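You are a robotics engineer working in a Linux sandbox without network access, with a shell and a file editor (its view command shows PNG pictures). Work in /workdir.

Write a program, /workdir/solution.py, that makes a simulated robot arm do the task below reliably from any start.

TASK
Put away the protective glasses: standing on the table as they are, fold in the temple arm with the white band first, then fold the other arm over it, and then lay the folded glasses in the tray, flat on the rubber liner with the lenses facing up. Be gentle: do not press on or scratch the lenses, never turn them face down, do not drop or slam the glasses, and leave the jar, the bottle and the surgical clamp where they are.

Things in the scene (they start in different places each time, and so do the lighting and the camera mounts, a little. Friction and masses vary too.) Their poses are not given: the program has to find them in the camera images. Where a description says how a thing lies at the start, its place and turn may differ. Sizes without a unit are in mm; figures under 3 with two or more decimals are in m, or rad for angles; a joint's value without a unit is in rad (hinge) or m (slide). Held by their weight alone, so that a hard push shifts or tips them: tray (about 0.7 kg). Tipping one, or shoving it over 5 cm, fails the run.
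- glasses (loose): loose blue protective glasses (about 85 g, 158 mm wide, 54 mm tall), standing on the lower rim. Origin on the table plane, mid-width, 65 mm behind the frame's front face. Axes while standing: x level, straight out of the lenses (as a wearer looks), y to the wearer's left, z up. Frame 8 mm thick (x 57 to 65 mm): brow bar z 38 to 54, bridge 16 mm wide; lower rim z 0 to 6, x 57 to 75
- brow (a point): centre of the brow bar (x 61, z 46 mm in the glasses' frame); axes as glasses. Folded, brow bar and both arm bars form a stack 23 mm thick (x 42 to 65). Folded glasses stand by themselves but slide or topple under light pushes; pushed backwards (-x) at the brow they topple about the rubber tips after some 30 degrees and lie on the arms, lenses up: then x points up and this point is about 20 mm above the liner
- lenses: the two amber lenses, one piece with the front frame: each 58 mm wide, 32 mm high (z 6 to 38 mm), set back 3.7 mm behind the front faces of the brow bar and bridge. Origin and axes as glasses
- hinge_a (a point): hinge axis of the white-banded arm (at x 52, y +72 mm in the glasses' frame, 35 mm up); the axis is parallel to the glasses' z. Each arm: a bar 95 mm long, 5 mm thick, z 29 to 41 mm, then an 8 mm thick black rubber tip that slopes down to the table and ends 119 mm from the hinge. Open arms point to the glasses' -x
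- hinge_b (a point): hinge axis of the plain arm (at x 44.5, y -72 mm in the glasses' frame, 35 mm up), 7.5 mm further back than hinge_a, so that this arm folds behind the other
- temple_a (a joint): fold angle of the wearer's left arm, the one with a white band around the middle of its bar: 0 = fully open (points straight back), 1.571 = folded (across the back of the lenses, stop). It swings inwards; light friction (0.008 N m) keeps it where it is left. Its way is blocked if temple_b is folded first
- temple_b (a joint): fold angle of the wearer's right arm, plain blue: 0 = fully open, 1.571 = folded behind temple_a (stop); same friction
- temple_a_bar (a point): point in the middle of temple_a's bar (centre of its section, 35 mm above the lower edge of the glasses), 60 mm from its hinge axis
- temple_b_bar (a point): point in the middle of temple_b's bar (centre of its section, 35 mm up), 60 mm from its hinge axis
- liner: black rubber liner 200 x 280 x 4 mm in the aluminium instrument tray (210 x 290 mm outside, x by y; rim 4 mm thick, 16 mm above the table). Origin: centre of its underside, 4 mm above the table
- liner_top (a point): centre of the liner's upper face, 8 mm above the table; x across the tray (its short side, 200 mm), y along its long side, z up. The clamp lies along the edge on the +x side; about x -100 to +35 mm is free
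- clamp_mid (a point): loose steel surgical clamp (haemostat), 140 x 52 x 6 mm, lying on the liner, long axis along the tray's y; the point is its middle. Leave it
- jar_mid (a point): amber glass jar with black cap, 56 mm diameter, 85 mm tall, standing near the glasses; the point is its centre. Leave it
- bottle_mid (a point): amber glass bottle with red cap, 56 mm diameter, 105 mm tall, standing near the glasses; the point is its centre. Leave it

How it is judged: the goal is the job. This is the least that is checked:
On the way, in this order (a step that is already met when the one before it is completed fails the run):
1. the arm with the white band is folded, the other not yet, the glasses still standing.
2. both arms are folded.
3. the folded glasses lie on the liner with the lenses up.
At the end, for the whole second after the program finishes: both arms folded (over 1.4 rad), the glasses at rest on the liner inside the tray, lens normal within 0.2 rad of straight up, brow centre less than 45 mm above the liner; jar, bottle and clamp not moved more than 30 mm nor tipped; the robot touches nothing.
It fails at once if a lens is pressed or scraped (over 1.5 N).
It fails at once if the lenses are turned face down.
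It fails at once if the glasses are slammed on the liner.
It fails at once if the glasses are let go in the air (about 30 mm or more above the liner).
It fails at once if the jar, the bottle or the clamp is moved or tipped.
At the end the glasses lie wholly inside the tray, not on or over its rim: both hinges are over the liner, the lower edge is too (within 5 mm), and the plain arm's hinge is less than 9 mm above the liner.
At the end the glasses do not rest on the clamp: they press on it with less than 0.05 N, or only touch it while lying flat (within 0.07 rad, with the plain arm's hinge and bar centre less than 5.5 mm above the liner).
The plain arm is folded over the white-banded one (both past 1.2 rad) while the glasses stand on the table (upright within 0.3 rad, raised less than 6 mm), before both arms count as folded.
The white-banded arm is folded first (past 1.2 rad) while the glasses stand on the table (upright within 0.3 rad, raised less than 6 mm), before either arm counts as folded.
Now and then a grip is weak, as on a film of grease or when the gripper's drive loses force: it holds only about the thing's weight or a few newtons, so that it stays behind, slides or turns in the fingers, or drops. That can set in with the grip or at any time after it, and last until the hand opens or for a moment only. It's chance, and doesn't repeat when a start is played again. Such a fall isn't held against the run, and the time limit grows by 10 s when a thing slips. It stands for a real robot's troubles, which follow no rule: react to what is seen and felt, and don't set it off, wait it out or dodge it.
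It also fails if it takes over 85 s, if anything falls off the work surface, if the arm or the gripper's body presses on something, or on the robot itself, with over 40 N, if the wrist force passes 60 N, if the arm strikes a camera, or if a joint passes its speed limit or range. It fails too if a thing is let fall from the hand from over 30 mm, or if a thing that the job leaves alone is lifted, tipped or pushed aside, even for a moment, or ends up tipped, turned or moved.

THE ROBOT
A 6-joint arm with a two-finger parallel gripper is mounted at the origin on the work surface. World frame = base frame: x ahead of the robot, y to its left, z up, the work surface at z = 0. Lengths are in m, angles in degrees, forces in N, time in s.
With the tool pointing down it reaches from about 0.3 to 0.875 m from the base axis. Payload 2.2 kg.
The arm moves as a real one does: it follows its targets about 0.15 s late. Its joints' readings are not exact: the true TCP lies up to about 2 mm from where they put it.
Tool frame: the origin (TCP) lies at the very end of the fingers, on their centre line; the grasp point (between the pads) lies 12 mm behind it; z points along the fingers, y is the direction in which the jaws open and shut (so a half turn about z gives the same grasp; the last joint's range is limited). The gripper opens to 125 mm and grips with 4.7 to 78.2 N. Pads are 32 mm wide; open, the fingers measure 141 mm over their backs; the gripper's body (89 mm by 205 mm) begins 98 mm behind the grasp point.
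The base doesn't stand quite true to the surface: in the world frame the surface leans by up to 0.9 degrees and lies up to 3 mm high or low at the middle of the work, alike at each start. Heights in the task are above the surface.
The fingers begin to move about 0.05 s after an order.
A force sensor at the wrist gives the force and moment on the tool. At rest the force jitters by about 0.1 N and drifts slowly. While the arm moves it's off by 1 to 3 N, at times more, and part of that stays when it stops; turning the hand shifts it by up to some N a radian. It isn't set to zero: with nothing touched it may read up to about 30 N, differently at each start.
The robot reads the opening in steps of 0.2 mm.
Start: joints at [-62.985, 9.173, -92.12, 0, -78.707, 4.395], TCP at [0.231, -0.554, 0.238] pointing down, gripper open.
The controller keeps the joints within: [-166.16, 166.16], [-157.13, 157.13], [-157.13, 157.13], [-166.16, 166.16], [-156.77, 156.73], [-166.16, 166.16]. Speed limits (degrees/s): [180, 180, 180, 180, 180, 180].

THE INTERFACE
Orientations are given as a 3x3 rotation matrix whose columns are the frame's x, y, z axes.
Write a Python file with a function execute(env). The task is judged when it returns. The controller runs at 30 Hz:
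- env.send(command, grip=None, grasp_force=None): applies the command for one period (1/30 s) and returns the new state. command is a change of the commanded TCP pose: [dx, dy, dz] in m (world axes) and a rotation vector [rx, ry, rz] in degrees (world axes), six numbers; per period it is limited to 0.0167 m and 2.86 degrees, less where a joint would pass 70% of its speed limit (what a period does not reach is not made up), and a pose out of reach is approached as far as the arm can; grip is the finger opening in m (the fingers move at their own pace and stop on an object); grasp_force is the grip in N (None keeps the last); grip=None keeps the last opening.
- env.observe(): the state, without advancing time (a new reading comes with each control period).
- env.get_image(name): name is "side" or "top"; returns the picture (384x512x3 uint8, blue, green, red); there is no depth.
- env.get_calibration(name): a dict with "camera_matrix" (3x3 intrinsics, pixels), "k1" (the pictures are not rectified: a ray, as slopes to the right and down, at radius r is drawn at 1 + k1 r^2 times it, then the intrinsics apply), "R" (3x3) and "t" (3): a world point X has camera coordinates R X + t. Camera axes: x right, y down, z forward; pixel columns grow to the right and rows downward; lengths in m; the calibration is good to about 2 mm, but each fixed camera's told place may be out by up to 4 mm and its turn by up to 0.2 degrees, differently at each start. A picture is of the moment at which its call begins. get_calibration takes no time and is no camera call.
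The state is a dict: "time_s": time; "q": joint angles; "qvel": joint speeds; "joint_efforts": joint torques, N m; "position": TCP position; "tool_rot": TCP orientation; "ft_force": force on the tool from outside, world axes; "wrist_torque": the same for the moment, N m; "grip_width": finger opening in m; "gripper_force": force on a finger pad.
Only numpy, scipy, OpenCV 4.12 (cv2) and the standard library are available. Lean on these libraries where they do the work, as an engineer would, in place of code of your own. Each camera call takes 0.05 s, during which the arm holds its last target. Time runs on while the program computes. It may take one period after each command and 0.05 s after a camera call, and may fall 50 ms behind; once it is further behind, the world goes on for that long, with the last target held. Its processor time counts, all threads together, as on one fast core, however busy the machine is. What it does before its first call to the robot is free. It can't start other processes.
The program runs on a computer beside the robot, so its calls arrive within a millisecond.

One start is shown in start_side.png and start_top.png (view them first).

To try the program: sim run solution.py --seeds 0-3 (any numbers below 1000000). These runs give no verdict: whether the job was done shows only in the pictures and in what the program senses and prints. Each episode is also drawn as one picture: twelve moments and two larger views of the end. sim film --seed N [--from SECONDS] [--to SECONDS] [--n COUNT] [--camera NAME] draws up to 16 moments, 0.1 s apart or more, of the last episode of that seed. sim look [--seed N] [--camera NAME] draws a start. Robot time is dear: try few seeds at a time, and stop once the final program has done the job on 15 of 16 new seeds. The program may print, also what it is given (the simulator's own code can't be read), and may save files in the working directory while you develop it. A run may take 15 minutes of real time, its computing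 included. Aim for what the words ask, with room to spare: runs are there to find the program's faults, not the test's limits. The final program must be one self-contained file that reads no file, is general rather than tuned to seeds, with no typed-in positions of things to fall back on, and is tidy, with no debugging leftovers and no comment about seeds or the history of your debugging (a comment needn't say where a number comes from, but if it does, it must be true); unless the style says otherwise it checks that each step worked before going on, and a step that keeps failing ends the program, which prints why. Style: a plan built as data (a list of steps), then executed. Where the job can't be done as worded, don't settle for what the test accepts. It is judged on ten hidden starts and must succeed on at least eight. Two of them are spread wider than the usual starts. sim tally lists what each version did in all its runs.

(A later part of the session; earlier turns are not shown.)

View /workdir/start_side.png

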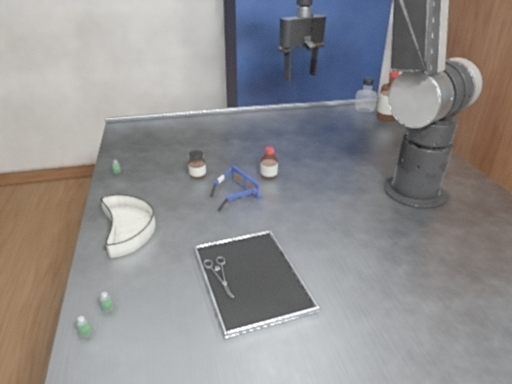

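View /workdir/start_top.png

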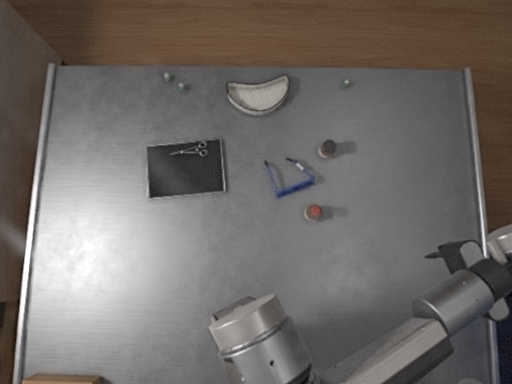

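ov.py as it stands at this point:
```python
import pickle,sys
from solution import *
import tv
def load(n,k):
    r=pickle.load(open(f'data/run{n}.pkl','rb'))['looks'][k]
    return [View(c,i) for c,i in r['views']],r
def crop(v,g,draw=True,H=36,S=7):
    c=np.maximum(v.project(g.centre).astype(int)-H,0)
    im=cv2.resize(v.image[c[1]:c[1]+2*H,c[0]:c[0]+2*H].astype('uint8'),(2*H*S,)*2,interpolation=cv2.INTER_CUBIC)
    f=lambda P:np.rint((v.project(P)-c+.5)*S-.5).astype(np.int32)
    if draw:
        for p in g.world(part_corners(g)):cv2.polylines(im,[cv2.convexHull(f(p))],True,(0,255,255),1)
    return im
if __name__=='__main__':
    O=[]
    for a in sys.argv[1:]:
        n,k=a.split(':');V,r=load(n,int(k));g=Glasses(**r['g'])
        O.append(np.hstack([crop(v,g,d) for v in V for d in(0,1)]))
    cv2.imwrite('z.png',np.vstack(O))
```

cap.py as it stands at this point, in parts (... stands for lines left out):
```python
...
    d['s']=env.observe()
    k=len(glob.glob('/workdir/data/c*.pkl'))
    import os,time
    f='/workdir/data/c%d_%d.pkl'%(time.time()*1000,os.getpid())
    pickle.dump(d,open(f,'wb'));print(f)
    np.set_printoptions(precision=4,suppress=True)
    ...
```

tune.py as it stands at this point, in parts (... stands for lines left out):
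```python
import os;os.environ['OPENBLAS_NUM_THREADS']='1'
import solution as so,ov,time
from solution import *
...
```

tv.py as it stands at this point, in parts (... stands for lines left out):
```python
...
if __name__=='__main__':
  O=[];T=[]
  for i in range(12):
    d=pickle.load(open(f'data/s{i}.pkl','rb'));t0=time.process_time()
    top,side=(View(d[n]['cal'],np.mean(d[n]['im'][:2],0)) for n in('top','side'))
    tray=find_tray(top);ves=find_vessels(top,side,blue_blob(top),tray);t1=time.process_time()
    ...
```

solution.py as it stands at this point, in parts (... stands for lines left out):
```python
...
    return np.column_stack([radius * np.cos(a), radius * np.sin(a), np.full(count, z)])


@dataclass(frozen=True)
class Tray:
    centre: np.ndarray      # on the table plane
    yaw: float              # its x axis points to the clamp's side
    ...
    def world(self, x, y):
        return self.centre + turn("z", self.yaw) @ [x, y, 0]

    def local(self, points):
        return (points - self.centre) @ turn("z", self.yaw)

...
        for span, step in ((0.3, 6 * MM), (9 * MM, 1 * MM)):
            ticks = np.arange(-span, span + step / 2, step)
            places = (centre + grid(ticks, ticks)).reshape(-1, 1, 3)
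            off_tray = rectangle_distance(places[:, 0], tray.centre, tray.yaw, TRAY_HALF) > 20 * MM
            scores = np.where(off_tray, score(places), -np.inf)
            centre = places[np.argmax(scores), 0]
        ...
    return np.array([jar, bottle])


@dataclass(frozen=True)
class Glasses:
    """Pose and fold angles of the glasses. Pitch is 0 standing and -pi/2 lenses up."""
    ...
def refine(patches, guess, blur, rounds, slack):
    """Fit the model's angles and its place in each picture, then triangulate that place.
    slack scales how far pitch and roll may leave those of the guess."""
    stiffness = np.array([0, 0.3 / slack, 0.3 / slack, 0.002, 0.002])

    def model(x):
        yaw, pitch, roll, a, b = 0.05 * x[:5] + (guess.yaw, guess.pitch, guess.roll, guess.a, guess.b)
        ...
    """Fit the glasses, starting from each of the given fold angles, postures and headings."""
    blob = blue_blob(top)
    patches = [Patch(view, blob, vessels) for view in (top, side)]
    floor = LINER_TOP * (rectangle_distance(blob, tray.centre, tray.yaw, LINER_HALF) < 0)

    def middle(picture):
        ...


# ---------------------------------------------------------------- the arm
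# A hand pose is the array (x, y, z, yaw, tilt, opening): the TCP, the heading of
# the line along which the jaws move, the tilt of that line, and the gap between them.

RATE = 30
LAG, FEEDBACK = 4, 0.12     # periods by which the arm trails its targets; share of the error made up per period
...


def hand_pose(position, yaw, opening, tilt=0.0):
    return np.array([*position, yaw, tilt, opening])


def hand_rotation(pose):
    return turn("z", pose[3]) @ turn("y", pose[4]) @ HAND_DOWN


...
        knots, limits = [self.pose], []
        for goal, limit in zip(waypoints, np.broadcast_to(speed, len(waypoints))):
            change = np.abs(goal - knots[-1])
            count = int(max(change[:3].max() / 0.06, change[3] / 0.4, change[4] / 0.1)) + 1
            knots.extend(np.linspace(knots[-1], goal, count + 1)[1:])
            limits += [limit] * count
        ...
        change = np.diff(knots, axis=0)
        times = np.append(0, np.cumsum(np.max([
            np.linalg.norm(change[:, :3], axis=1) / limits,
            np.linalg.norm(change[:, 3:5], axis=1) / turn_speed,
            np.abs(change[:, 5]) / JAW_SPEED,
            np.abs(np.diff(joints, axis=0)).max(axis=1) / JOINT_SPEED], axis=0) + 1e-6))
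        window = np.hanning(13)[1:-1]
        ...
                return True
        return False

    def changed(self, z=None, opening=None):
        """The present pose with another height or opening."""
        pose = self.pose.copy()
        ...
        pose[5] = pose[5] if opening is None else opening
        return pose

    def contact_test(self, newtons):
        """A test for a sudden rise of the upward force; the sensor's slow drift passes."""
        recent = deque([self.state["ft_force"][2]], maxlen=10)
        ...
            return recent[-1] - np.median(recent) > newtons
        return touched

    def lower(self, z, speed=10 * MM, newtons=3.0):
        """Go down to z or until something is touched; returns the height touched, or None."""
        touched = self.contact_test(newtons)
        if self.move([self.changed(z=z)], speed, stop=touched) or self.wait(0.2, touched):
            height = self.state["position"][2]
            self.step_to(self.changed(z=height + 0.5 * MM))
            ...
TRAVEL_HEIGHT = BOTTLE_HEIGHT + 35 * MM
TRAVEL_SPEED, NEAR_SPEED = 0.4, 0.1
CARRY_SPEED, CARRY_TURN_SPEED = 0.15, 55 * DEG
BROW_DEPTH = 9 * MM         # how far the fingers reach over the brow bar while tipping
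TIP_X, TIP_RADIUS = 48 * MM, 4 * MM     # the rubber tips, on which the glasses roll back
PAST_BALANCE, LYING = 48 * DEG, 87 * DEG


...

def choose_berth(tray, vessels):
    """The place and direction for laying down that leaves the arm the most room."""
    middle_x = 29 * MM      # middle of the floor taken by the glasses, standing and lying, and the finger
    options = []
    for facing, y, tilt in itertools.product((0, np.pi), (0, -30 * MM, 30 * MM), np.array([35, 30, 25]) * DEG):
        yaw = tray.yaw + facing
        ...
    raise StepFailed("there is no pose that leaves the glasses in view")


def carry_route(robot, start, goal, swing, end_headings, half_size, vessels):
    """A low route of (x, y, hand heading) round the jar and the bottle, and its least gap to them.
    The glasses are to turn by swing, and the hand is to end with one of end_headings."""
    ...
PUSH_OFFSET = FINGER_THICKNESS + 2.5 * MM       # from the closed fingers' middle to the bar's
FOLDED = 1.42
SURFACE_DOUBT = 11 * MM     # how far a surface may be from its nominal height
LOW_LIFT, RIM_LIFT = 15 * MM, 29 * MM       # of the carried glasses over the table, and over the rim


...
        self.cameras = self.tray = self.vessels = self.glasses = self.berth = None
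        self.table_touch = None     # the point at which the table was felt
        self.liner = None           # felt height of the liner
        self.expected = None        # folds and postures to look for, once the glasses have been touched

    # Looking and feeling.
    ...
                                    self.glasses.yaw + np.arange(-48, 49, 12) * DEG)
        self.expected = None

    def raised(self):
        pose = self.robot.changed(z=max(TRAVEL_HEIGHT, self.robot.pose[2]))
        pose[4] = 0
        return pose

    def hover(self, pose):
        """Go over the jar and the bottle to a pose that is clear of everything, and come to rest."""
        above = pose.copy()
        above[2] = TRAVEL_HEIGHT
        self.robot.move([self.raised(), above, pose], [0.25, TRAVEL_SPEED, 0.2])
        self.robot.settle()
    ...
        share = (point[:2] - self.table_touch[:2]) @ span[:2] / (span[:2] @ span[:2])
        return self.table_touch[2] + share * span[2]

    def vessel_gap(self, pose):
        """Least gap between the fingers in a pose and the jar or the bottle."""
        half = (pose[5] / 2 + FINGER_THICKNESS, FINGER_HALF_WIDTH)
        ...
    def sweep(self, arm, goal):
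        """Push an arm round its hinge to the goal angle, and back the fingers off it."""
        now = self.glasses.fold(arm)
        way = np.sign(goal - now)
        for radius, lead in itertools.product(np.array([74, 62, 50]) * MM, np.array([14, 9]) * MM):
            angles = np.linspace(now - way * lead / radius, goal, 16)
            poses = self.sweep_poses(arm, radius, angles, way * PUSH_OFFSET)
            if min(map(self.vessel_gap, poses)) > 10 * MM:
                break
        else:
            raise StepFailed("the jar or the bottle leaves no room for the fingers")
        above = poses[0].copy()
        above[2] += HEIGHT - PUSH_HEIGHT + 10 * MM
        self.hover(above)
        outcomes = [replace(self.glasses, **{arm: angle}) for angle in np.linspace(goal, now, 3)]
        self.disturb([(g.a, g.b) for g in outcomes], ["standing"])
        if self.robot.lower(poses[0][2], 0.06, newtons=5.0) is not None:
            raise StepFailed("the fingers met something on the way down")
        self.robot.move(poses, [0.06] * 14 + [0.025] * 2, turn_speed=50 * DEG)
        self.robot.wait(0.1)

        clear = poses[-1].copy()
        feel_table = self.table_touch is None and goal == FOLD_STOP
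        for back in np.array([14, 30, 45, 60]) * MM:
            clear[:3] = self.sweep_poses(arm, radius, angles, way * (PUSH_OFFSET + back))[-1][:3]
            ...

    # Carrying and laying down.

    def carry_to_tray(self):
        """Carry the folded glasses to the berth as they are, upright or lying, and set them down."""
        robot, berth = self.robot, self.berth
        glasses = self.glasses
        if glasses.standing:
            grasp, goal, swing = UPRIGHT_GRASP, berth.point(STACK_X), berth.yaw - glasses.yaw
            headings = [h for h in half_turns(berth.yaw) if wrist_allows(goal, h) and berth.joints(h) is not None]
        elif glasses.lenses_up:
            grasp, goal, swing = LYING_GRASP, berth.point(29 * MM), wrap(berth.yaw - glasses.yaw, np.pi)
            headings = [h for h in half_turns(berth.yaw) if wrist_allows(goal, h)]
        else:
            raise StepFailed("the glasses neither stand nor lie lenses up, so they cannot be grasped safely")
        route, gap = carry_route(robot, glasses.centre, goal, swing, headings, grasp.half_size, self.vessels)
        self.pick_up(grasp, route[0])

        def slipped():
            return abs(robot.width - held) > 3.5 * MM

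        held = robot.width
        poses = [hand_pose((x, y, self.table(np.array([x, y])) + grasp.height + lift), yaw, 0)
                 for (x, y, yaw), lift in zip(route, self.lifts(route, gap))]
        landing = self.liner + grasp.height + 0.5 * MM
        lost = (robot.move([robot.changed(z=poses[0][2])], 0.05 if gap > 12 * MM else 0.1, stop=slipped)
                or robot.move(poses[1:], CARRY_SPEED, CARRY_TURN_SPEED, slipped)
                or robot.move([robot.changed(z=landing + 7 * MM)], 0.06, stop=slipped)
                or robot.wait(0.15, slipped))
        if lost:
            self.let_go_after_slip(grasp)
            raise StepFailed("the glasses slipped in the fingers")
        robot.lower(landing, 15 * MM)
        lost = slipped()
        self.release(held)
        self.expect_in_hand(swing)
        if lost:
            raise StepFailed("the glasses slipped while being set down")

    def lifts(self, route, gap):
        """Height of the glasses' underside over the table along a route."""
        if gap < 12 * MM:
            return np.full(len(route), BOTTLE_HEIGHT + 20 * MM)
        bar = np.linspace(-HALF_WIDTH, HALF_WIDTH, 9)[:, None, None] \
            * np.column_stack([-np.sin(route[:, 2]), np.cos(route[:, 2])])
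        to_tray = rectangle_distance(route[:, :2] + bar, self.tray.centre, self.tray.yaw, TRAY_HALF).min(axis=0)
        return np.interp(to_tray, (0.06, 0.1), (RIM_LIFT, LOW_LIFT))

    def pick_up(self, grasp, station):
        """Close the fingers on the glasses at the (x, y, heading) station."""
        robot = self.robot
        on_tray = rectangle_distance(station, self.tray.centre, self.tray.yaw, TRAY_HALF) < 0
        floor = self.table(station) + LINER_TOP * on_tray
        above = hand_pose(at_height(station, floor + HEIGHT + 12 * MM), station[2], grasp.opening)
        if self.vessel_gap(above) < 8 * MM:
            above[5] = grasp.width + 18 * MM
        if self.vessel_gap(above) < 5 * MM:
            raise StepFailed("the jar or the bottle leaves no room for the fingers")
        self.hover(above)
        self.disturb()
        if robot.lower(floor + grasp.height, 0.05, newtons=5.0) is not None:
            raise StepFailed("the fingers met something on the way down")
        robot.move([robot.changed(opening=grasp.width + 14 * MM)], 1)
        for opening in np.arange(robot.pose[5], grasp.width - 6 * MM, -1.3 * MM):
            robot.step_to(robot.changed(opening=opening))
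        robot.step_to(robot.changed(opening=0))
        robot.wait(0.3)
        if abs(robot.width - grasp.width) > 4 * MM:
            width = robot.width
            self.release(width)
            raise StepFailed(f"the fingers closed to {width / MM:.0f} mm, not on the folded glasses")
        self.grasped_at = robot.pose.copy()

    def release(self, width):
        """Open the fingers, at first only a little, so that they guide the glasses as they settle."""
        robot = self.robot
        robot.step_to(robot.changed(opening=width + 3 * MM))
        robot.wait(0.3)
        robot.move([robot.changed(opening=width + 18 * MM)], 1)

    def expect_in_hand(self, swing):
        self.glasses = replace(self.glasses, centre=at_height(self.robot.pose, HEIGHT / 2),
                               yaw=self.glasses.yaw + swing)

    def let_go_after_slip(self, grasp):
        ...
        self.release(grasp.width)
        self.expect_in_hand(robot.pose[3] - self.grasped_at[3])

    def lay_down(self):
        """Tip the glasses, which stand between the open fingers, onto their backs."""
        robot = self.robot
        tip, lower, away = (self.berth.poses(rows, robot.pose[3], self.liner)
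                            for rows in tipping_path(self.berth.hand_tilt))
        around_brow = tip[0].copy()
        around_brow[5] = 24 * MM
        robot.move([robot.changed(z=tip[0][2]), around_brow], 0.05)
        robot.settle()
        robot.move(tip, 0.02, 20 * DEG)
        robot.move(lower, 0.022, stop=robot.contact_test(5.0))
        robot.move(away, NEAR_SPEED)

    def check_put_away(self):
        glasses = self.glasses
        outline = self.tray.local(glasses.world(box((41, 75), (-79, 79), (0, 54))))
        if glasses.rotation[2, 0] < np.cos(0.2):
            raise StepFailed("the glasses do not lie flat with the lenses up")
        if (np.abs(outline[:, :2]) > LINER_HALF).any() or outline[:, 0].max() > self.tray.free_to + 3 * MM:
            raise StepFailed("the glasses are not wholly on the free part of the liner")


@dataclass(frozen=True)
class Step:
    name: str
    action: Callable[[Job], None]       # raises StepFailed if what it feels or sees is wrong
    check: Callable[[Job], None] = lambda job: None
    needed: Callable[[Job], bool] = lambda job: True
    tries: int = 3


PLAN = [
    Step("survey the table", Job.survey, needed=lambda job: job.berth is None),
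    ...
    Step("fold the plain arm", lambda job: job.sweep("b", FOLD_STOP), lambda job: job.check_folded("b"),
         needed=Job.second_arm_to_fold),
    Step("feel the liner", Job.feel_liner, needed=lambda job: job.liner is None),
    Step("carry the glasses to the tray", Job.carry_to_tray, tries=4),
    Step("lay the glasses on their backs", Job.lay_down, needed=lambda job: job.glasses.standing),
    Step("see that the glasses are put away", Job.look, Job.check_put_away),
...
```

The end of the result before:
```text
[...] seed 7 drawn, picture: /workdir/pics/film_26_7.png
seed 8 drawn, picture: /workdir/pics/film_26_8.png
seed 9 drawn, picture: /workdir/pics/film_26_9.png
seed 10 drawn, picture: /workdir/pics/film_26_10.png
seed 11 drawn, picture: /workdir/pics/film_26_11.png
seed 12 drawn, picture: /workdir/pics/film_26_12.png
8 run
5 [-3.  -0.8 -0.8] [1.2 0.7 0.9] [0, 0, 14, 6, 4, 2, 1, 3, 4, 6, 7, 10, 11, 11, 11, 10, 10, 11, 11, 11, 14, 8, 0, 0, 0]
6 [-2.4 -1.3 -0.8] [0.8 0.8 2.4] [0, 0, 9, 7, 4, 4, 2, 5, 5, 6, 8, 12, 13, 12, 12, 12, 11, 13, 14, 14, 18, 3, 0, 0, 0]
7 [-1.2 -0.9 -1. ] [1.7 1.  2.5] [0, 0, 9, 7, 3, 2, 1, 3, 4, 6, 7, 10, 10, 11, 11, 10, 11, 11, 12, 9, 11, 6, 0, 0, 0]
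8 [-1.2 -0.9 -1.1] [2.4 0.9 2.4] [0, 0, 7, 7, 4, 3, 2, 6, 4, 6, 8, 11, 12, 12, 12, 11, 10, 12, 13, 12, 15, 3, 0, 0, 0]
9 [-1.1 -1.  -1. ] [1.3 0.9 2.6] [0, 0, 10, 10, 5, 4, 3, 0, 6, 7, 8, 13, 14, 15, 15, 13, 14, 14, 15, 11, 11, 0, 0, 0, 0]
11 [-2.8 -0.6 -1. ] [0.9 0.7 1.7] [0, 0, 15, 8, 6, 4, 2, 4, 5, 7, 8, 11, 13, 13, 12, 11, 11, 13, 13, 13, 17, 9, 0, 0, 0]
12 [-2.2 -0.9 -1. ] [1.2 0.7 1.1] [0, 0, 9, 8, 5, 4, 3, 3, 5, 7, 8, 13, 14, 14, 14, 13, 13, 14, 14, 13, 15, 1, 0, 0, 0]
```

```bash
cd /workdir; python3 ov.py 6:-1 11:-1 9:2; cat > sw.py <<'E'
import pickle,sys,numpy as np
for n in sys.argv[1:]:
    S=pickle.load(open(f'data/run{n}.pkl','rb'))['s']
    on=np.array([p[5]<1e-4 and .015<p[2]<.027 and abs(p[2]-q[2])<1e-4 for (p,s),(q,_) in zip(S,S[1:])]).astype(int)
    e=np.flatnonzero(np.diff(on))
    for a,b in zip(e[::2],e[1::2]):
        if b-a>50:print(n,'%.1f'%S[a][1]['time_s'],' '.join('%d'%(100*s['gripper_force']) for p,s in S[a:b:2]))
E
python3 sw.py 1 2 3 5 6 7 9 11 12
python3 -c "
import ov
V,r=ov.load(0,0);print(V[0].on_plane((258,115),0),V[0].on_plane((183,90),0),V[0].on_plane((346,87),0))"
```

View /workdir/z.png

```text
1 4.3 0 0 0 0 0 0 0 0 0 0 0 0 0 5 5 5 5 5 5 6 7 7 7 7 7 7 6 6 6 5 5 4 4 4 5 6 5 5 4 4 3 3 3 3 4 4 4 4 5 4 5 0 0 0 0 0
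1 15.2 0 0 0 0 0 0 0 0 0 0 0 0 0 6 5 4 5 5 7 9 13 19 36 50 7 7 6 5 5 4 4 4 4 5 5 5 5 5 5 4 5 4 4 4 4 4 4 3 0 1 2 0 0 0 0 0
2 5.2 0 0 0 0 0 0 0 0 0 0 0 0 0 6 7 8 8 10 10 6 5 8 9 8 9 9 9 9 8 8 8 7 7 7 7 6 6 5 4 5 7 7 6 5 5 5 5 4 0 0 0 0 0
2 16.3 0 0 0 0 0 0 0 0 0 0 0 0 0 5 5 5 5 5 4 4 4 4 4 4 4 4 3 3 3 3 4 5 5 6 10 12 13 9 4 5 4 4 4 4 4 4 1 2 0 0 0 0 0
3 4.6 0 0 0 0 0 0 0 0 0 0 0 0 0 0 9 10 10 10 10 10 10 10 10 9 9 9 8 8 8 7 7 7 8 8 21 15 21 20 22 23 20 20 0 0 0 0 0
3 15.1 0 0 0 0 0 0 0 0 0 0 0 0 8 8 8 8 8 8 8 8 10 11 13 21 16 8 8 8 10 12 11 10 8 8 8 7 7 7 7 7 7 7 7 7 6 21 20 20 23 23 19 13 23 0 0 0 0 0
5 4.3 0 0 0 0 0 0 0 0 0 0 0 0 0 5 8 9 9 9 9 8 8 8 8 8 7 7 7 7 8 11 9 6 5 8 8 8 7 7 7 7 7 7 7 7 7 11 20 17 18 16 17 0 0 0 0 0 0
5 15.3 0 0 0 0 0 0 0 0 0 0 0 0 0 6 5 5 4 4 3 3 3 3 3 3 7 7 6 5 3 6 7 8 7 7 7 7 7 7 7 7 7 7 21 21 22 23 16 21 0 0 0 0 0
6 5.6 0 0 0 0 0 0 0 0 0 0 0 0 0 10 10 10 10 10 10 10 10 10 10 10 10 10 10 9 9 9 9 9 8 8 8 8 7 7 7 7 7 7 7 7 7 14 15 16 18 22 22 23 1 0 0 0 0 0
6 16.8 0 0 0 0 0 0 0 0 0 0 0 0 0 5 6 6 9 15 6 5 6 7 8 8 9 10 12 12 13 12 11 11 10 10 9 8 8 7 7 7 7 7 8 8 8 34 21 22 21 22 23 22 19 0 0 0 0 0
7 4.5 0 0 0 0 0 0 0 0 0 0 0 0 3 9 9 9 8 8 9 10 12 11 11 11 11 10 10 9 9 9 8 9 8 6 6 5 5 4 4 4 4 4 3 3 4 5 8 8 8 6 5 2 0 0 0 0 0 0
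7 15.6 0 0 0 0 0 0 0 0 0 0 0 0 0 10 5 5 5 6 7 7 8 10 9 10 9 9 9 8 7 7 8 8 8 7 7 7 7 7 7 7 7 7 7 7 9 10 11 10 6 8 0 0 0 0 0
9 4.0 0 0 0 0 0 0 0 0 0 0 0 0 18 9 8 8 8 9 10 10 10 9 9 9 9 8 8 8 8 7 7 7 7 7 7 16 16 16 14 15 16 13 15 14 0 0 0 0 0 0
9 13.7 0 0 0 0 0 0 0 0 0 0 0 0 0 8 8 8 8 8 8 8 8 8 8 8 8 8 8 8 8 8 8 7 7 7 7 7 7 7 7 34 31 28 28 28 28 28 27 26 0 0 0 0 0
11 5.4 0 0 0 0 0 0 0 0 0 0 0 0 0 6 5 5 5 5 5 4 4 4 5 5 9 9 7 5 4 4 4 4 5 5 5 5 5 4 4 4 4 4 4 5 7 6 12 19 11 8 6 1 0 0 0 0 0
11 17.4 0 0 0 0 0 0 0 0 0 0 0 0 0 5 5 5 5 5 5 4 4 4 4 4 4 4 4 4 4 3 3 3 3 3 3 6 8 8 9 7 3 4 4 4 4 4 4 4 2 4 0 0 0 0 0
12 4.5 0 0 0 0 0 0 0 0 0 0 0 0 0 6 4 4 4 5 5 7 9 9 5 6 5 6 5 5 5 5 5 5 5 5 5 4 4 4 4 4 1 2 0 0 0 0 0
12 14.8 0 0 0 0 0 0 0 0 0 0 0 0 0 7 8 8 8 8 8 9 10 11 12 14 15 13 19 25 20 7 9 7 4 4 5 5 5 6 6 5 6 6 6 6 2 0 0 0 0 0 0 0 0
[0.8 0.  0. ] [0.9 0.3 0. ] [ 1.  -0.4  0. ]
```

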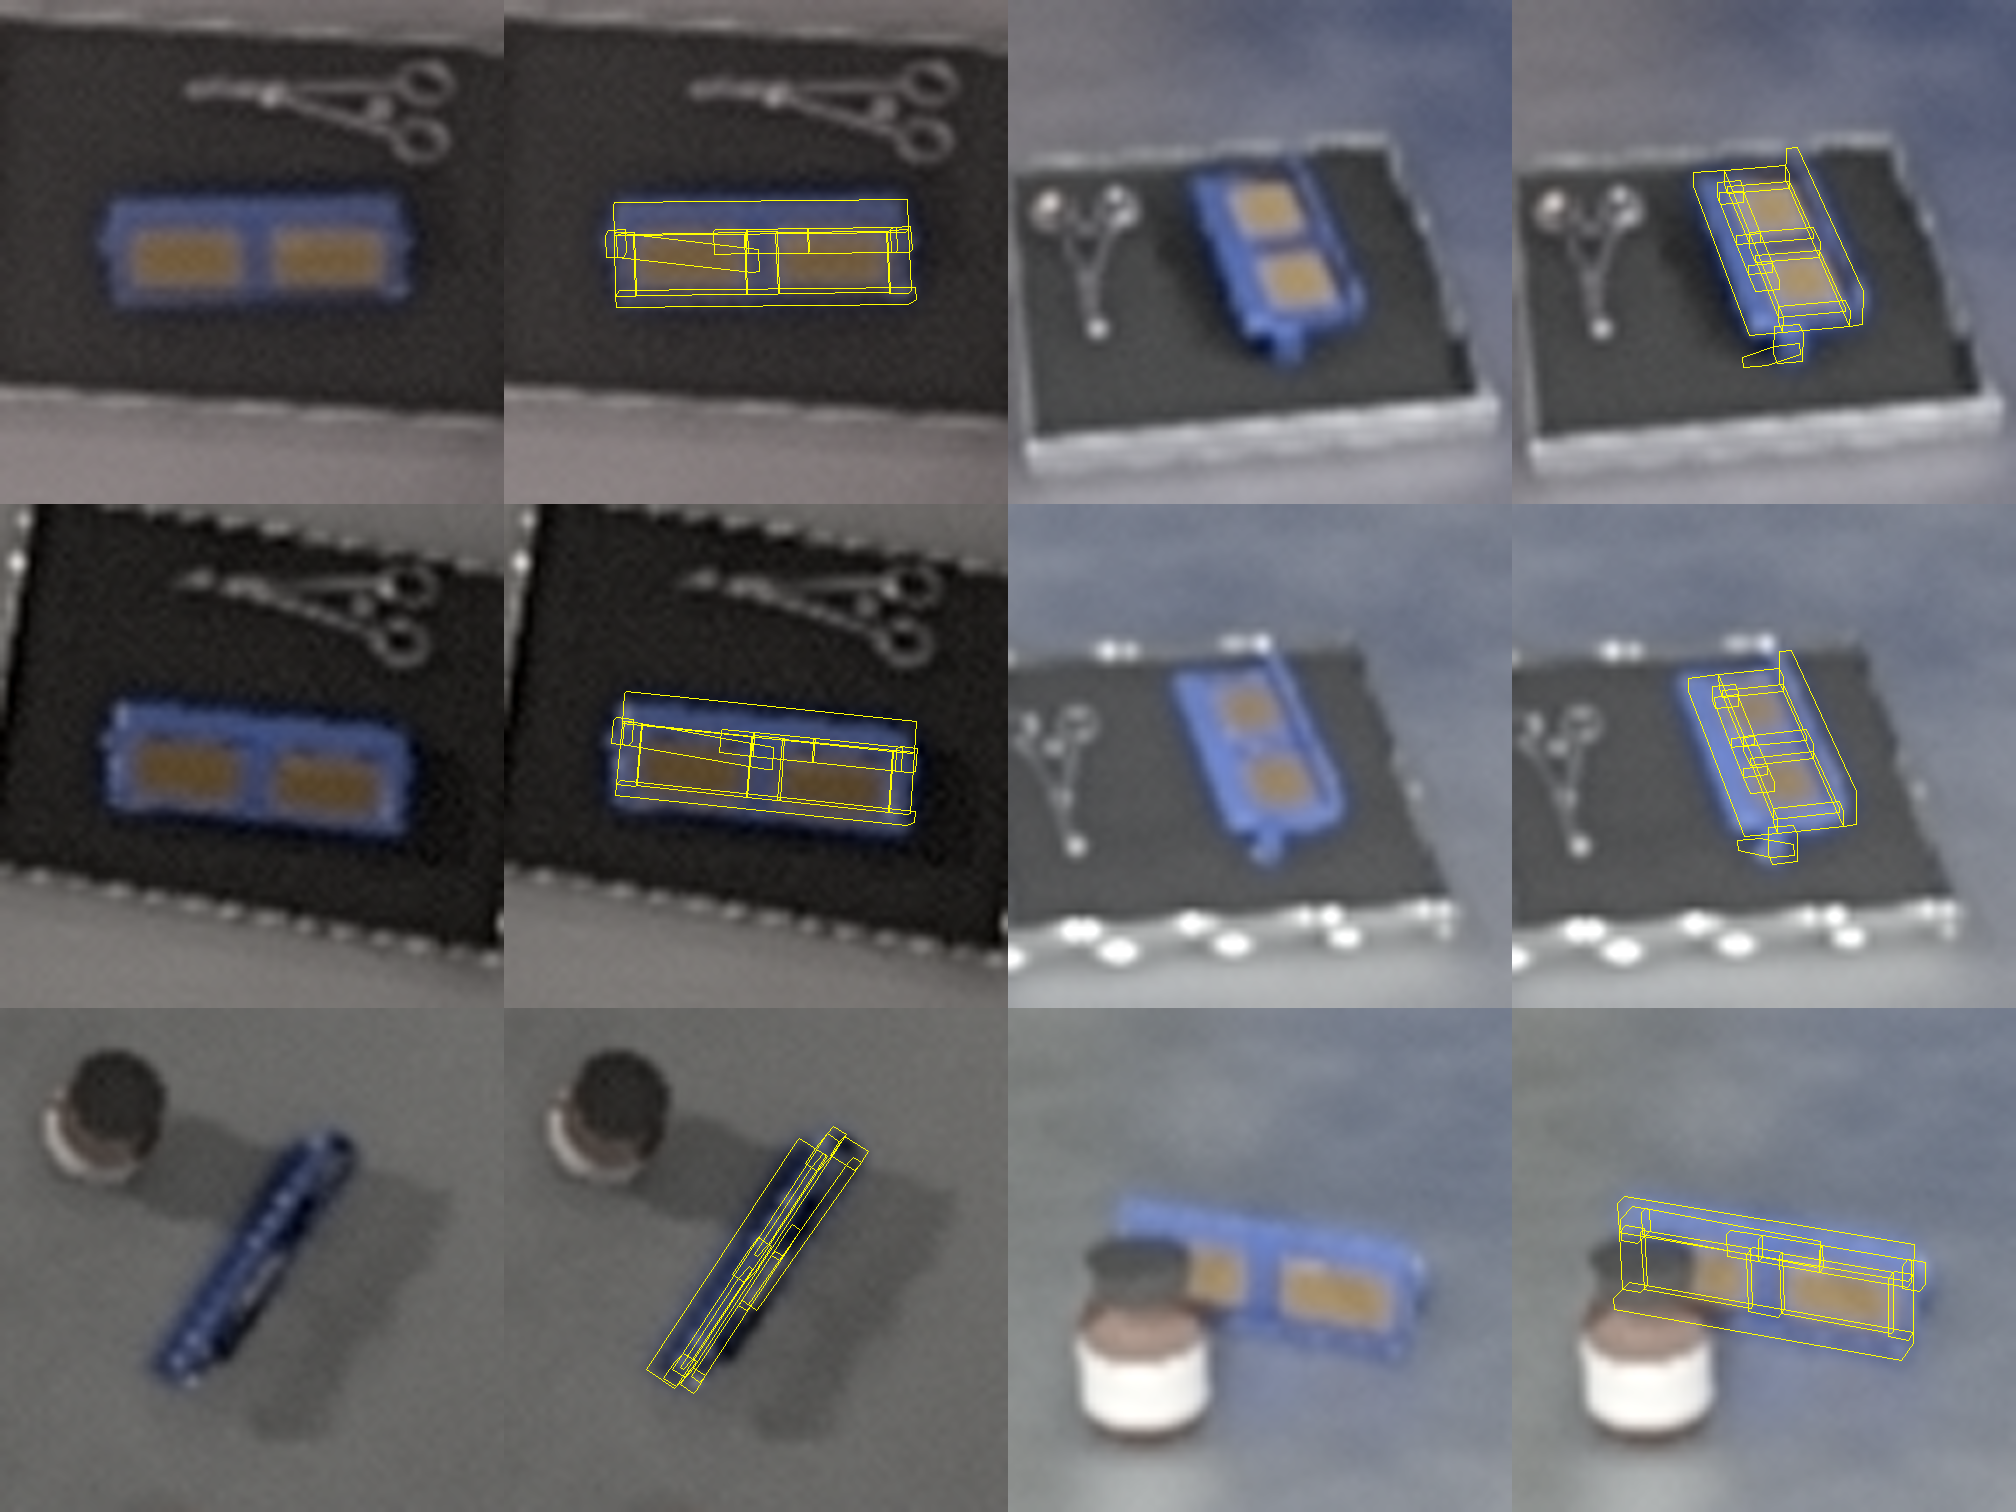

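```bash
cd /workdir; cat > ed.py <<'E'
def sub(f,*pairs):
    s=open(f).read()
    for a,b in pairs:
        assert a in s,a
        s=s.replace(a,b)
    open(f,'w').write(s)
def cut(f,a,b,new):
    s=open(f).read();i=s.index(a);j=s.index(b,i) if b else len(s)
    open(f,'w').write(s[:i]+new+s[j:])
E
python3 - <<'E'
from ed import *
sub('src/b_vision.py',("    stiffness = np.array([0, 0.3 / slack, 0.3 / slack, 0.002, 0.002])\n",
"    fold_stiffness = 0.1 if guess.lenses_up else 0.002      # lying glasses hide their arms, and rest on them\n    stiffness = np.array([0, 0.3 / slack, 0.3 / slack, fold_stiffness, fold_stiffness])\n"),
("    def local(self, points):","""    def distance(self, points):
        \"\"\"From the tray's outline; negative inside.\"\"\"
        return rectangle_distance(points, self.centre, self.yaw, TRAY_HALF)

    def local(self, points):"""),
("rectangle_distance(places[:, 0], tray.centre, tray.yaw, TRAY_HALF)","tray.distance(places[:, 0])"),
("(rectangle_distance(blob, tray.centre, tray.yaw, LINER_HALF) < 0)","(tray.distance(blob) < 0)"))
sub('src/c_robot.py',
("""# A hand pose is the array (x, y, z, yaw, tilt, opening): the TCP, the heading of
# the line along which the jaws move, the tilt of that line, and the gap between them.
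""","""# A hand pose is an array: the TCP; the heading and the tilt of the line along which
# the jaws move; the roll about that line; and the gap between the jaws.

Z, YAW, TILT, ROLL, OPENING = 2, 3, 4, 5, 6"""),
("[*position, yaw, tilt, opening]","[*position, yaw, tilt, 0.0, opening]"),
('turn("y", pose[4])','turn("x", pose[ROLL]) @ turn("y", pose[TILT])'),
("change[3] / 0.4, change[4] / 0.1","change[YAW] / 0.4, change[TILT] / 0.1"),("change[:, 3:5]","change[:, YAW:OPENING]"),("change[:, 5]","change[:, OPENING]"),
("def lower(self, z, speed=10 * MM, newtons=3.0):","def lower(self, z, speed=10 * MM, newtons=3.0, stop=lambda: False):"),
("""Go down to z or until something is touched; returns the height touched, or None.\"\"\"
        touched = self.contact_test(newtons)
        if self.move([self.changed(z=z)], speed, stop=touched) or self.wait(0.2, touched):""","""Go down to z. On contact or stop(), halt and return the height reached; else None.\"\"\"
        touched = self.contact_test(newtons)

        def halt():
            return touched() or stop()

        if self.move([self.changed(z=z)], speed, stop=halt) or self.wait(0.15, halt):"""))
cut('src/c_robot.py','    def changed(','    def contact_test','''    def changed(self, **changes):
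        """The present pose with some of its entries changed."""
        return altered(self.pose, **changes)

''')
sub('src/c_robot.py',("def hand_rotation(",'''def altered(pose, **changes):
    """A copy of a hand pose with a new z, yaw, tilt, roll or opening."""
    pose = pose.copy()
    for name, value in changes.items():
        pose[{"z": Z, "yaw": YAW, "tilt": TILT, "roll": ROLL, "opening": OPENING}[name]] = value
    return pose


def hand_rotation('''))
cut('src/d_plan.py','def carry_route(',None,'''def carry_route(robot, start, goal, swing, end_costs, half_size, vessels, tray):
    """A low route of (x, y, hand heading) round the jar and the bottle, and its least gap to them.

    The glasses are to turn by swing. end_costs gives, for each heading that the hand may
    end with, the seconds it costs afterwards. Two via points are found by random search.
    """
    clamp = np.array([tray.world(tray.free_to + 30 * MM, y) for y in (-0.08, 0, 0.08)])
    far_limit = max(start[0], goal[0], WORK_AREA_DEPTH) + 0.01
    share = np.linspace(0, 1, 15)[1:, None]
    random = np.random.default_rng(0)

    def assess(knots):
        legs = knots[:, :-1, None] + share * np.diff(knots, axis=1)[:, :, None]
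        routes = np.concatenate([knots[:, :1], legs.reshape(len(knots), -1, 3)], axis=1)
        gaps, over_clamp = (np.min([rectangle_distance(p, routes, routes[..., 2], half_size) for p in points], axis=0)
                            for points in (vessels, clamp))
        gaps -= VESSEL_RADIUS
        steps = np.diff(knots, axis=1)
        seconds = np.hypot(np.linalg.norm(steps[..., :2], axis=2) / CARRY_SPEED, steps[..., 2] / CARRY_TURN_SPEED)
        tight = np.maximum(35 * MM - gaps, 0)
        allowed = (wrist_allows(routes, routes[..., 2]) & (routes[..., 0] < far_limit)
                   & (np.hypot(routes[..., 0], routes[..., 1]) > 0.32))
        costs = (seconds.sum(axis=1) + 300 * (tight.max(axis=1) + tight.mean(axis=1))
                 + 40 * np.maximum(30 * MM - over_clamp, 0).max(axis=1) + 100 * ~allowed.all(axis=1))
        best = np.argmin(costs)
        return costs[best], knots[best], routes[best], gaps[best].min()

    options = []
    for (heading, end_cost), whole in itertools.product(end_costs.items(), wrap(swing) + np.array([0, -2, 2]) * np.pi):
        first, last = np.append(start[:2], heading - whole), np.append(goal[:2], heading)
        if abs(whole) > 1.5 * np.pi or not wrist_allows(first, first[2]):
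            continue
        knots = first + np.outer((0, 0.1, 0.5, 1), last - first)
        for spread, count in ((1, 900), (0.5, 300), (0.25, 200), (0.1, 150)):
            trials = np.repeat(knots[None], count, axis=0)
            trials[1:, 1:3] += spread * random.normal(size=(count - 1, 2, 3)) * (0.12, 0.12, 0.6)
            cost, knots, route, gap = assess(trials)
        options.append((cost + end_cost + 0.5 * abs(first[2] - robot.pose[YAW]) / TURN_SPEED, route, gap))
    if not options:
        raise StepFailed("the wrist cannot turn the glasses into place")
    return min(options, key=itemgetter(0))[1:]


''')
sub('src/d_plan.py',("BROW_DEPTH = 9","WORK_AREA_DEPTH = 0.66      # detours stay this near; the table beyond is not surveyed\nBROW_DEPTH = 9"))
cut('src/e_job.py','    def raised(','    def feel(','''    def raised(self):
        return self.robot.changed(z=max(TRAVEL_HEIGHT, self.robot.pose[Z]), tilt=0, roll=0)

    def hover(self, pose):
        """Go over the jar and the bottle to a pose that is clear of everything, and come to rest."""
        self.robot.move([self.raised(), altered(pose, z=TRAVEL_HEIGHT), pose], [0.25, TRAVEL_SPEED, 0.2])
        self.robot.settle()

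''')
sub('src/e_job.py',("    def vessel_gap(",'''    def floor(self, point):
        """Height of the table or the liner at a point."""
        return self.table(point) + LINER_TOP * (self.tray.distance(point) < 0)

    def vessel_gap('''),
('''        above = poses[0].copy()
        above[2] += HEIGHT - PUSH_HEIGHT + 10 * MM
        self.hover(above)
''','''        self.hover(altered(poses[0], z=self.table(poses[0]) + HEIGHT + 10 * MM))
'''),
('''        way = np.sign(goal - now)
''','''        way = np.sign(goal - now)
        if 0 < goal - now < 0.35:       # a sweep has just fallen short, so aim a little further
            goal += 0.06
'''),("goal == FOLD_STOP","way > 0"),("29 * MM       # of the carried","31 * MM       # of the carried"),
("        self.expected = None        # folds","        self.grasped_at = None      # hand pose in which the glasses were last gripped\n        self.expected = None        # folds"))
cut('src/e_job.py','    def carry_to_tray(','    def release(','''    def carry_to_tray(self):
        """Carry the folded glasses to the berth as they are, upright or lying, and set them down."""
        robot = self.robot
        grasp, poses = self.plan_carry()
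        self.pick_up(grasp, poses[0])
        held = robot.width

        def slipped():
            return abs(robot.width - held) > 3.5 * MM

        lifted = robot.changed(z=max(poses[0][Z], robot.pose[Z] + LOW_LIFT))
        if not (robot.move([lifted, poses[0]], 0.06, 20 * DEG, slipped)
                or robot.move(poses[1:], CARRY_SPEED, CARRY_TURN_SPEED, slipped)
                or robot.wait(0.15, slipped)):
            robot.lower(self.liner + grasp.height + 0.5 * MM, 18 * MM, stop=slipped)
        lost = slipped()
        if lost:
            robot.wait(0.2)
            if robot.width > 4 * MM:    # they still hang between the fingertips: put them down
                robot.lower(min(robot.pose[Z], self.floor(robot.pose) + grasp.height + 14 * MM), 18 * MM)
        self.release(held)
        self.glasses = replace(self.glasses, centre=at_height(robot.pose, HEIGHT / 2),
                               yaw=self.glasses.yaw + robot.pose[YAW] - poses[0][YAW])
        if lost:
            raise StepFailed("the glasses slipped in the fingers")

    def plan_carry(self):
        """The grasp that suits the glasses' posture, and the hand poses from there to the berth."""
        glasses, berth = self.glasses, self.berth
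        if glasses.standing:
            grasp, goal, swing = UPRIGHT_GRASP, berth.point(STACK_X), berth.yaw - glasses.yaw
        elif glasses.lenses_up:
            grasp, goal, swing = LYING_GRASP, berth.point(BERTH_MIDDLE), wrap(berth.yaw - glasses.yaw, np.pi)
        else:
            raise StepFailed("the glasses neither stand nor lie lenses up, so they cannot be grasped safely")
        # A heading in which the hand cannot tilt costs a half turn after letting go.
        end_costs = {h: 4.0 * (glasses.standing and berth.joints(h) is None)
                     for h in half_turns(berth.yaw) if wrist_allows(goal, h)}
        route, gap = carry_route(self.robot, glasses.centre, goal, swing, end_costs, grasp.half_size,
                                 self.vessels, self.tray)
        across = np.column_stack([-np.sin(route[:, 2]), np.cos(route[:, 2])])
        to_tray = np.min([self.tray.distance(route[:, :2] + y * across)
                          for y in np.linspace(-HALF_WIDTH, HALF_WIDTH, 9)], axis=0)
        lifts = np.interp(to_tray, (0.06, 0.1), (RIM_LIFT, LOW_LIFT))
        if gap < 12 * MM:       # no way round the jar and the bottle, so go over them
            lifts[:] = BOTTLE_HEIGHT + 20 * MM
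        poses = [hand_pose(at_height(station, self.table(station) + grasp.height + lift), station[2], 0)
                 for station, lift in zip(route, lifts)]
        poses.append(altered(poses[-1], z=self.table(goal) + grasp.height + RIM_LIFT))
        if joint_path(poses) is None:
            raise StepFailed("the arm cannot reach along the way to the tray")
        return grasp, poses

    def pick_up(self, grasp, pose):
        """Close the fingers on the glasses below a hand pose."""
        robot, glasses = self.robot, self.glasses
        underside, roll = self.floor(pose), 0.0
        if abs(glasses.roll) > 4 * DEG:     # one end rests on the tray's rim
            low_end = glasses.centre - np.sign(glasses.roll) * HALF_WIDTH * glasses.rotation[:, 1]
            underside = self.floor(low_end) + HALF_WIDTH * abs(np.sin(glasses.roll))
            roll = glasses.roll * np.sign(np.cos(pose[YAW] - glasses.yaw))
        above = altered(pose, z=underside + HEIGHT + 12 * MM, roll=roll, opening=grasp.opening)
        if self.vessel_gap(above) < 8 * MM:
            above[OPENING] = grasp.width + 18 * MM
        if self.vessel_gap(above) < 5 * MM:
            raise StepFailed("the jar or the bottle leaves no room for the fingers")
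        self.hover(above)
        self.disturb()
        if robot.lower(underside + grasp.height, 0.05, newtons=5.0) is not None:
            raise StepFailed("the fingers met something on the way down")
        for opening in np.arange(robot.pose[OPENING], grasp.width - 6 * MM, -1.5 * MM):
            robot.step_to(robot.changed(opening=opening))
        robot.step_to(robot.changed(opening=0))
        robot.wait(0.3)
        if abs(robot.width - grasp.width) > 4 * MM:
            width = robot.width
            self.release(max(width, grasp.width))
            raise StepFailed(f"the fingers closed to {width / MM:.0f} mm, not on the folded glasses")

''')
cut('src/e_job.py','    def expect_in_hand(','@dataclass(frozen=True)\nclass Step','''    def lay_down(self):
        """Tip the glasses, which stand between the open fingers, onto their backs."""
        robot, berth = self.robot, self.berth
        heading = min((h for h in half_turns(berth.yaw) if wrist_allows(robot.pose, h) and berth.joints(h) is not None),
                      key=lambda h: abs(h - robot.pose[YAW]))
        tip, lower, away = (berth.poses(rows, heading, self.liner) for rows in tipping_path(berth.hand_tilt))
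        if abs(heading - robot.pose[YAW]) > np.pi / 2:
            robot.move([robot.changed(z=self.liner + HEIGHT + 15 * MM)], NEAR_SPEED)
            robot.move([robot.changed(yaw=heading)], NEAR_SPEED)
            robot.settle()
        robot.move([robot.changed(z=tip[0][Z]), altered(tip[0], opening=24 * MM)], 0.05)
        robot.settle()
        robot.move(tip, 0.02, 20 * DEG)
        robot.move(lower, 0.022, stop=robot.contact_test(5.0))
        robot.move(away, NEAR_SPEED)

    def what_is_amiss(self):
        """What keeps the glasses, as last seen, from counting as put away; None if nothing."""
        outline = self.tray.local(self.glasses.world(box((41, 75), (-79, 79), (0, 54))))
        if self.glasses.rotation[2, 0] < np.cos(0.18):
            return "the glasses do not lie flat with the lenses up"
        if (np.abs(outline[:, :2]) > LINER_HALF).any() or outline[:, 0].max() > self.tray.free_to:
            return "the glasses are not wholly on the free part of the liner"
        return None

    def check_put_away(self):
        if self.what_is_amiss():
            raise StepFailed(self.what_is_amiss())


''')
sub('src/e_job.py',("        self.grasped_at = None      # hand pose in which the glasses were last gripped\n",""),
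("Job.carry_to_tray, tries=4","Job.carry_to_tray, needed=Job.what_is_amiss, tries=4"))
sub('src/d_plan.py',("    middle_x = 29 * MM      # middle of the floor taken by the glasses, standing and lying, and the finger\n",""),("middle_x","BERTH_MIDDLE"),
("PAST_BALANCE, LYING =","BERTH_MIDDLE = 29 * MM      # x of the middle of the floor taken by the glasses, standing and lying\nPAST_BALANCE, LYING ="))
import re
for f in('src/c_robot.py','src/d_plan.py','src/e_job.py'):
    s=open(f).read()
    s=re.sub(r'\b(pose|clear)\[3\]',r'\1[YAW]',s);s=s.replace('pose[5]','pose[OPENING]').replace('poses[0][2]','poses[0][Z]')
    open(f,'w').write(s)
sub('src/dev_tail.txt',("r[[0,15,30]]","r[[0,14,28,42]]"))
E
sed -i 's/p\[5\]/p[-1]/g' pl.py sw.py
cat src/[a-e]_*.py > solution.py; grep -n "\[[345]\]" solution.py
cat > cap.py <<'E'
import pickle,os,time
def execute(env):
    d={n:dict(cal=env.get_calibration(n),im=[env.get_image(n) for _ in range(2)]) for n in('top','side')}
    d['s']=env.observe()
    f='/workdir/data/c%d_%d.pkl'%(time.time()*1000,os.getpid())
    pickle.dump(d,open(f,'wb'));print(f)
E
sim run cap.py --seeds 12-39 > cap.log;i=12; for f in $(grep -o "/workdir/data/c.*pkl" cap.log); do mv $f data/s$i.pkl; i=$((i+1)); done
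cat > off.py <<'E'
import os;os.environ['OPENBLAS_NUM_THREADS']='1'
import pickle,time,solution as so
from solution import *
np.set_printoptions(precision=0,suppress=True,linewidth=190)
class Env:
    def __init__(s,d):s.d=d
    def observe(s):return s.d['s']
    def get_image(s,n):return s.d[n]['im'][np.random.randint(2)]
    def get_calibration(s,n):return s.d[n]['cal']
_cr=so.carry_route;G=[]
def cr(*a):
    r=_cr(*a);G.append(r[1]);return r
so.carry_route=cr
if __name__=='__main__':
  for i in range(40):
    j=Job(Env(pickle.load(open(f'data/s{i}.pkl','rb'))));t0=time.process_time();j.survey();t1=time.process_time()
    g=j.glasses;grasp,P=j.plan_carry();P=np.array(P)
    print(i,'%.2f %.2f'%(t1-t0,time.process_time()-t1),'tray',j.tray.centre[:2]*1e3,round(j.tray.yaw/DEG),round(j.tray.free_to*1e3),'G',g.centre*1e3,round(g.yaw/DEG),'%.2f %.2f m%.2f'%(g.a,g.b,g.misfit),((j.vessels-g.centre)@g.rotation+g.MIDDLE)[:,:2].ravel()*1e3,'gap',round(G[-1]*1e3),'len %.2f'%np.linalg.norm(np.diff(P[:,:2],axis=0),axis=1).sum(),round((P[-1,3]-P[0,3])/DEG),'respin' if j.berth.joints(P[-1,3]) is None else '',round(j.berth.hand_tilt/DEG))
E
python3 off.py
```

```text
475:        expected = np.radians(self.state["q"][0] - self.state["q"][5]) - np.pi / 2
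0 0.66 0.04 tray [ 468. -173.] 7 35 G [591. 231.  22.] 278 0.07 0.23 m0.06 [-48. 157. 171. -21.] gap 36 len 0.52 -91  35
1 0.54 0.07 tray [646. 275.] -2 35 G [ 540. -280.   31.] 275 0.16 0.17 m0.07 [166. -29.  11. 155.] gap 38 len 0.53 -97  35
2 0.67 0.06 tray [ 449. -308.] -13 35 G [537. 294.  22.] 185 0.30 0.32 m0.04 [179.  -4.   5. 159.] gap 37 len 0.61 -18  35
3 0.59 0.06 tray [543. 317.] -10 35 G [563. -72.  26.] 204 0.58 0.09 m0.04 [ -0. 157. 174.  21.] gap 56 len 0.41 147  35
4 0.62 0.06 tray [ 646. -238.] -9 35 G [559. 225.  23.] 15 0.56 0.23 m0.08 [170. -28.   9. 164.] gap 60 len 0.45 156  35
5 0.57 0.06 tray [442. 305.] -13 35 G [537. -72.  27.] 122 0.15 0.30 m0.06 [ 32. 169. 171.  18.] gap 42 len 0.49 45  35
6 0.68 0.06 tray [ 556. -222.] -5 35 G [443. 397.  20.] 230 0.08 0.05 m0.03 [169.  39.  29. 162.] gap 36 len 0.63 -54  35
7 0.55 0.06 tray [545. 261.] 9 35 G [ 621. -128.   28.] 31 0.09 0.21 m0.06 [-15. 164. 174.  16.] gap 37 len 0.41 159  35
8 0.62 0.07 tray [ 548. -234.] -4 35 G [548. 289.  27.] 67 0.10 0.12 m0.07 [-43. 163. 166.  14.] gap 64 len 0.52 109  35
9 0.56 0.04 tray [559. 294.] 12 35 G [ 527. -228.   22.] 57 0.47 0.32 m0.05 [173. -13.  17. 166.] gap 38 len 0.53 135  35
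10 0.64 0.06 tray [ 575. -352.] 10 35 G [526. 219.  21.] 272 0.55 0.10 m0.06 [175. -42.  10. 156.] gap 40 len 0.63 -262  35
11 0.70 0.04 tray [ 416. -231.] -10 35 G [530. 371.  20.] 98 0.11 0.20 m0.07 [172.  37. -25. 164.] gap 38 len 0.62 72  35
12 0.56 0.06 tray [450. 340.] -11 35 G [ 588. -193.   31.] 306 0.57 0.32 m0.07 [-32. 157. 176. -26.] gap 35 len 0.58 -137  35
13 0.59 0.06 tray [473. 198.] -14 35 G [475. -84.  32.] 145 0.43 0.35 m0.06 [-10. 164. 162.  30.] gap 36 len 0.30 20  35
14 0.54 0.06 tray [521. 291.] 6 35 G [466. -68.  28.] 131 0.52 0.20 m0.04 [ 10. 161. 177.  49.] gap 38 len 0.35 55  35
Traceback (most recent call last):
  File "/workdir/off.py", line 16, in <module>
    j=Job(Env(pickle.load(open(f'data/s{i}.pkl','rb'))));t0=time.process_time();j.survey();t1=time.process_time()
                                                                                ~~~~~~~~^^
  File "/workdir/solution.py", line 765, in survey
    self.vessels = find_vessels(top, side, blue_blob(top), self.tray)
                   ~~~~~~~~~~~~^^^^^^^^^^^^^^^^^^^^^^^^^^^^^^^^^^^^^^
  File "/workdir/solution.py", line 215, in find_vessels
    raise StepFailed("the jar or the bottle is not in view")
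solution.StepFailed: the jar or the bottle is not in view
```

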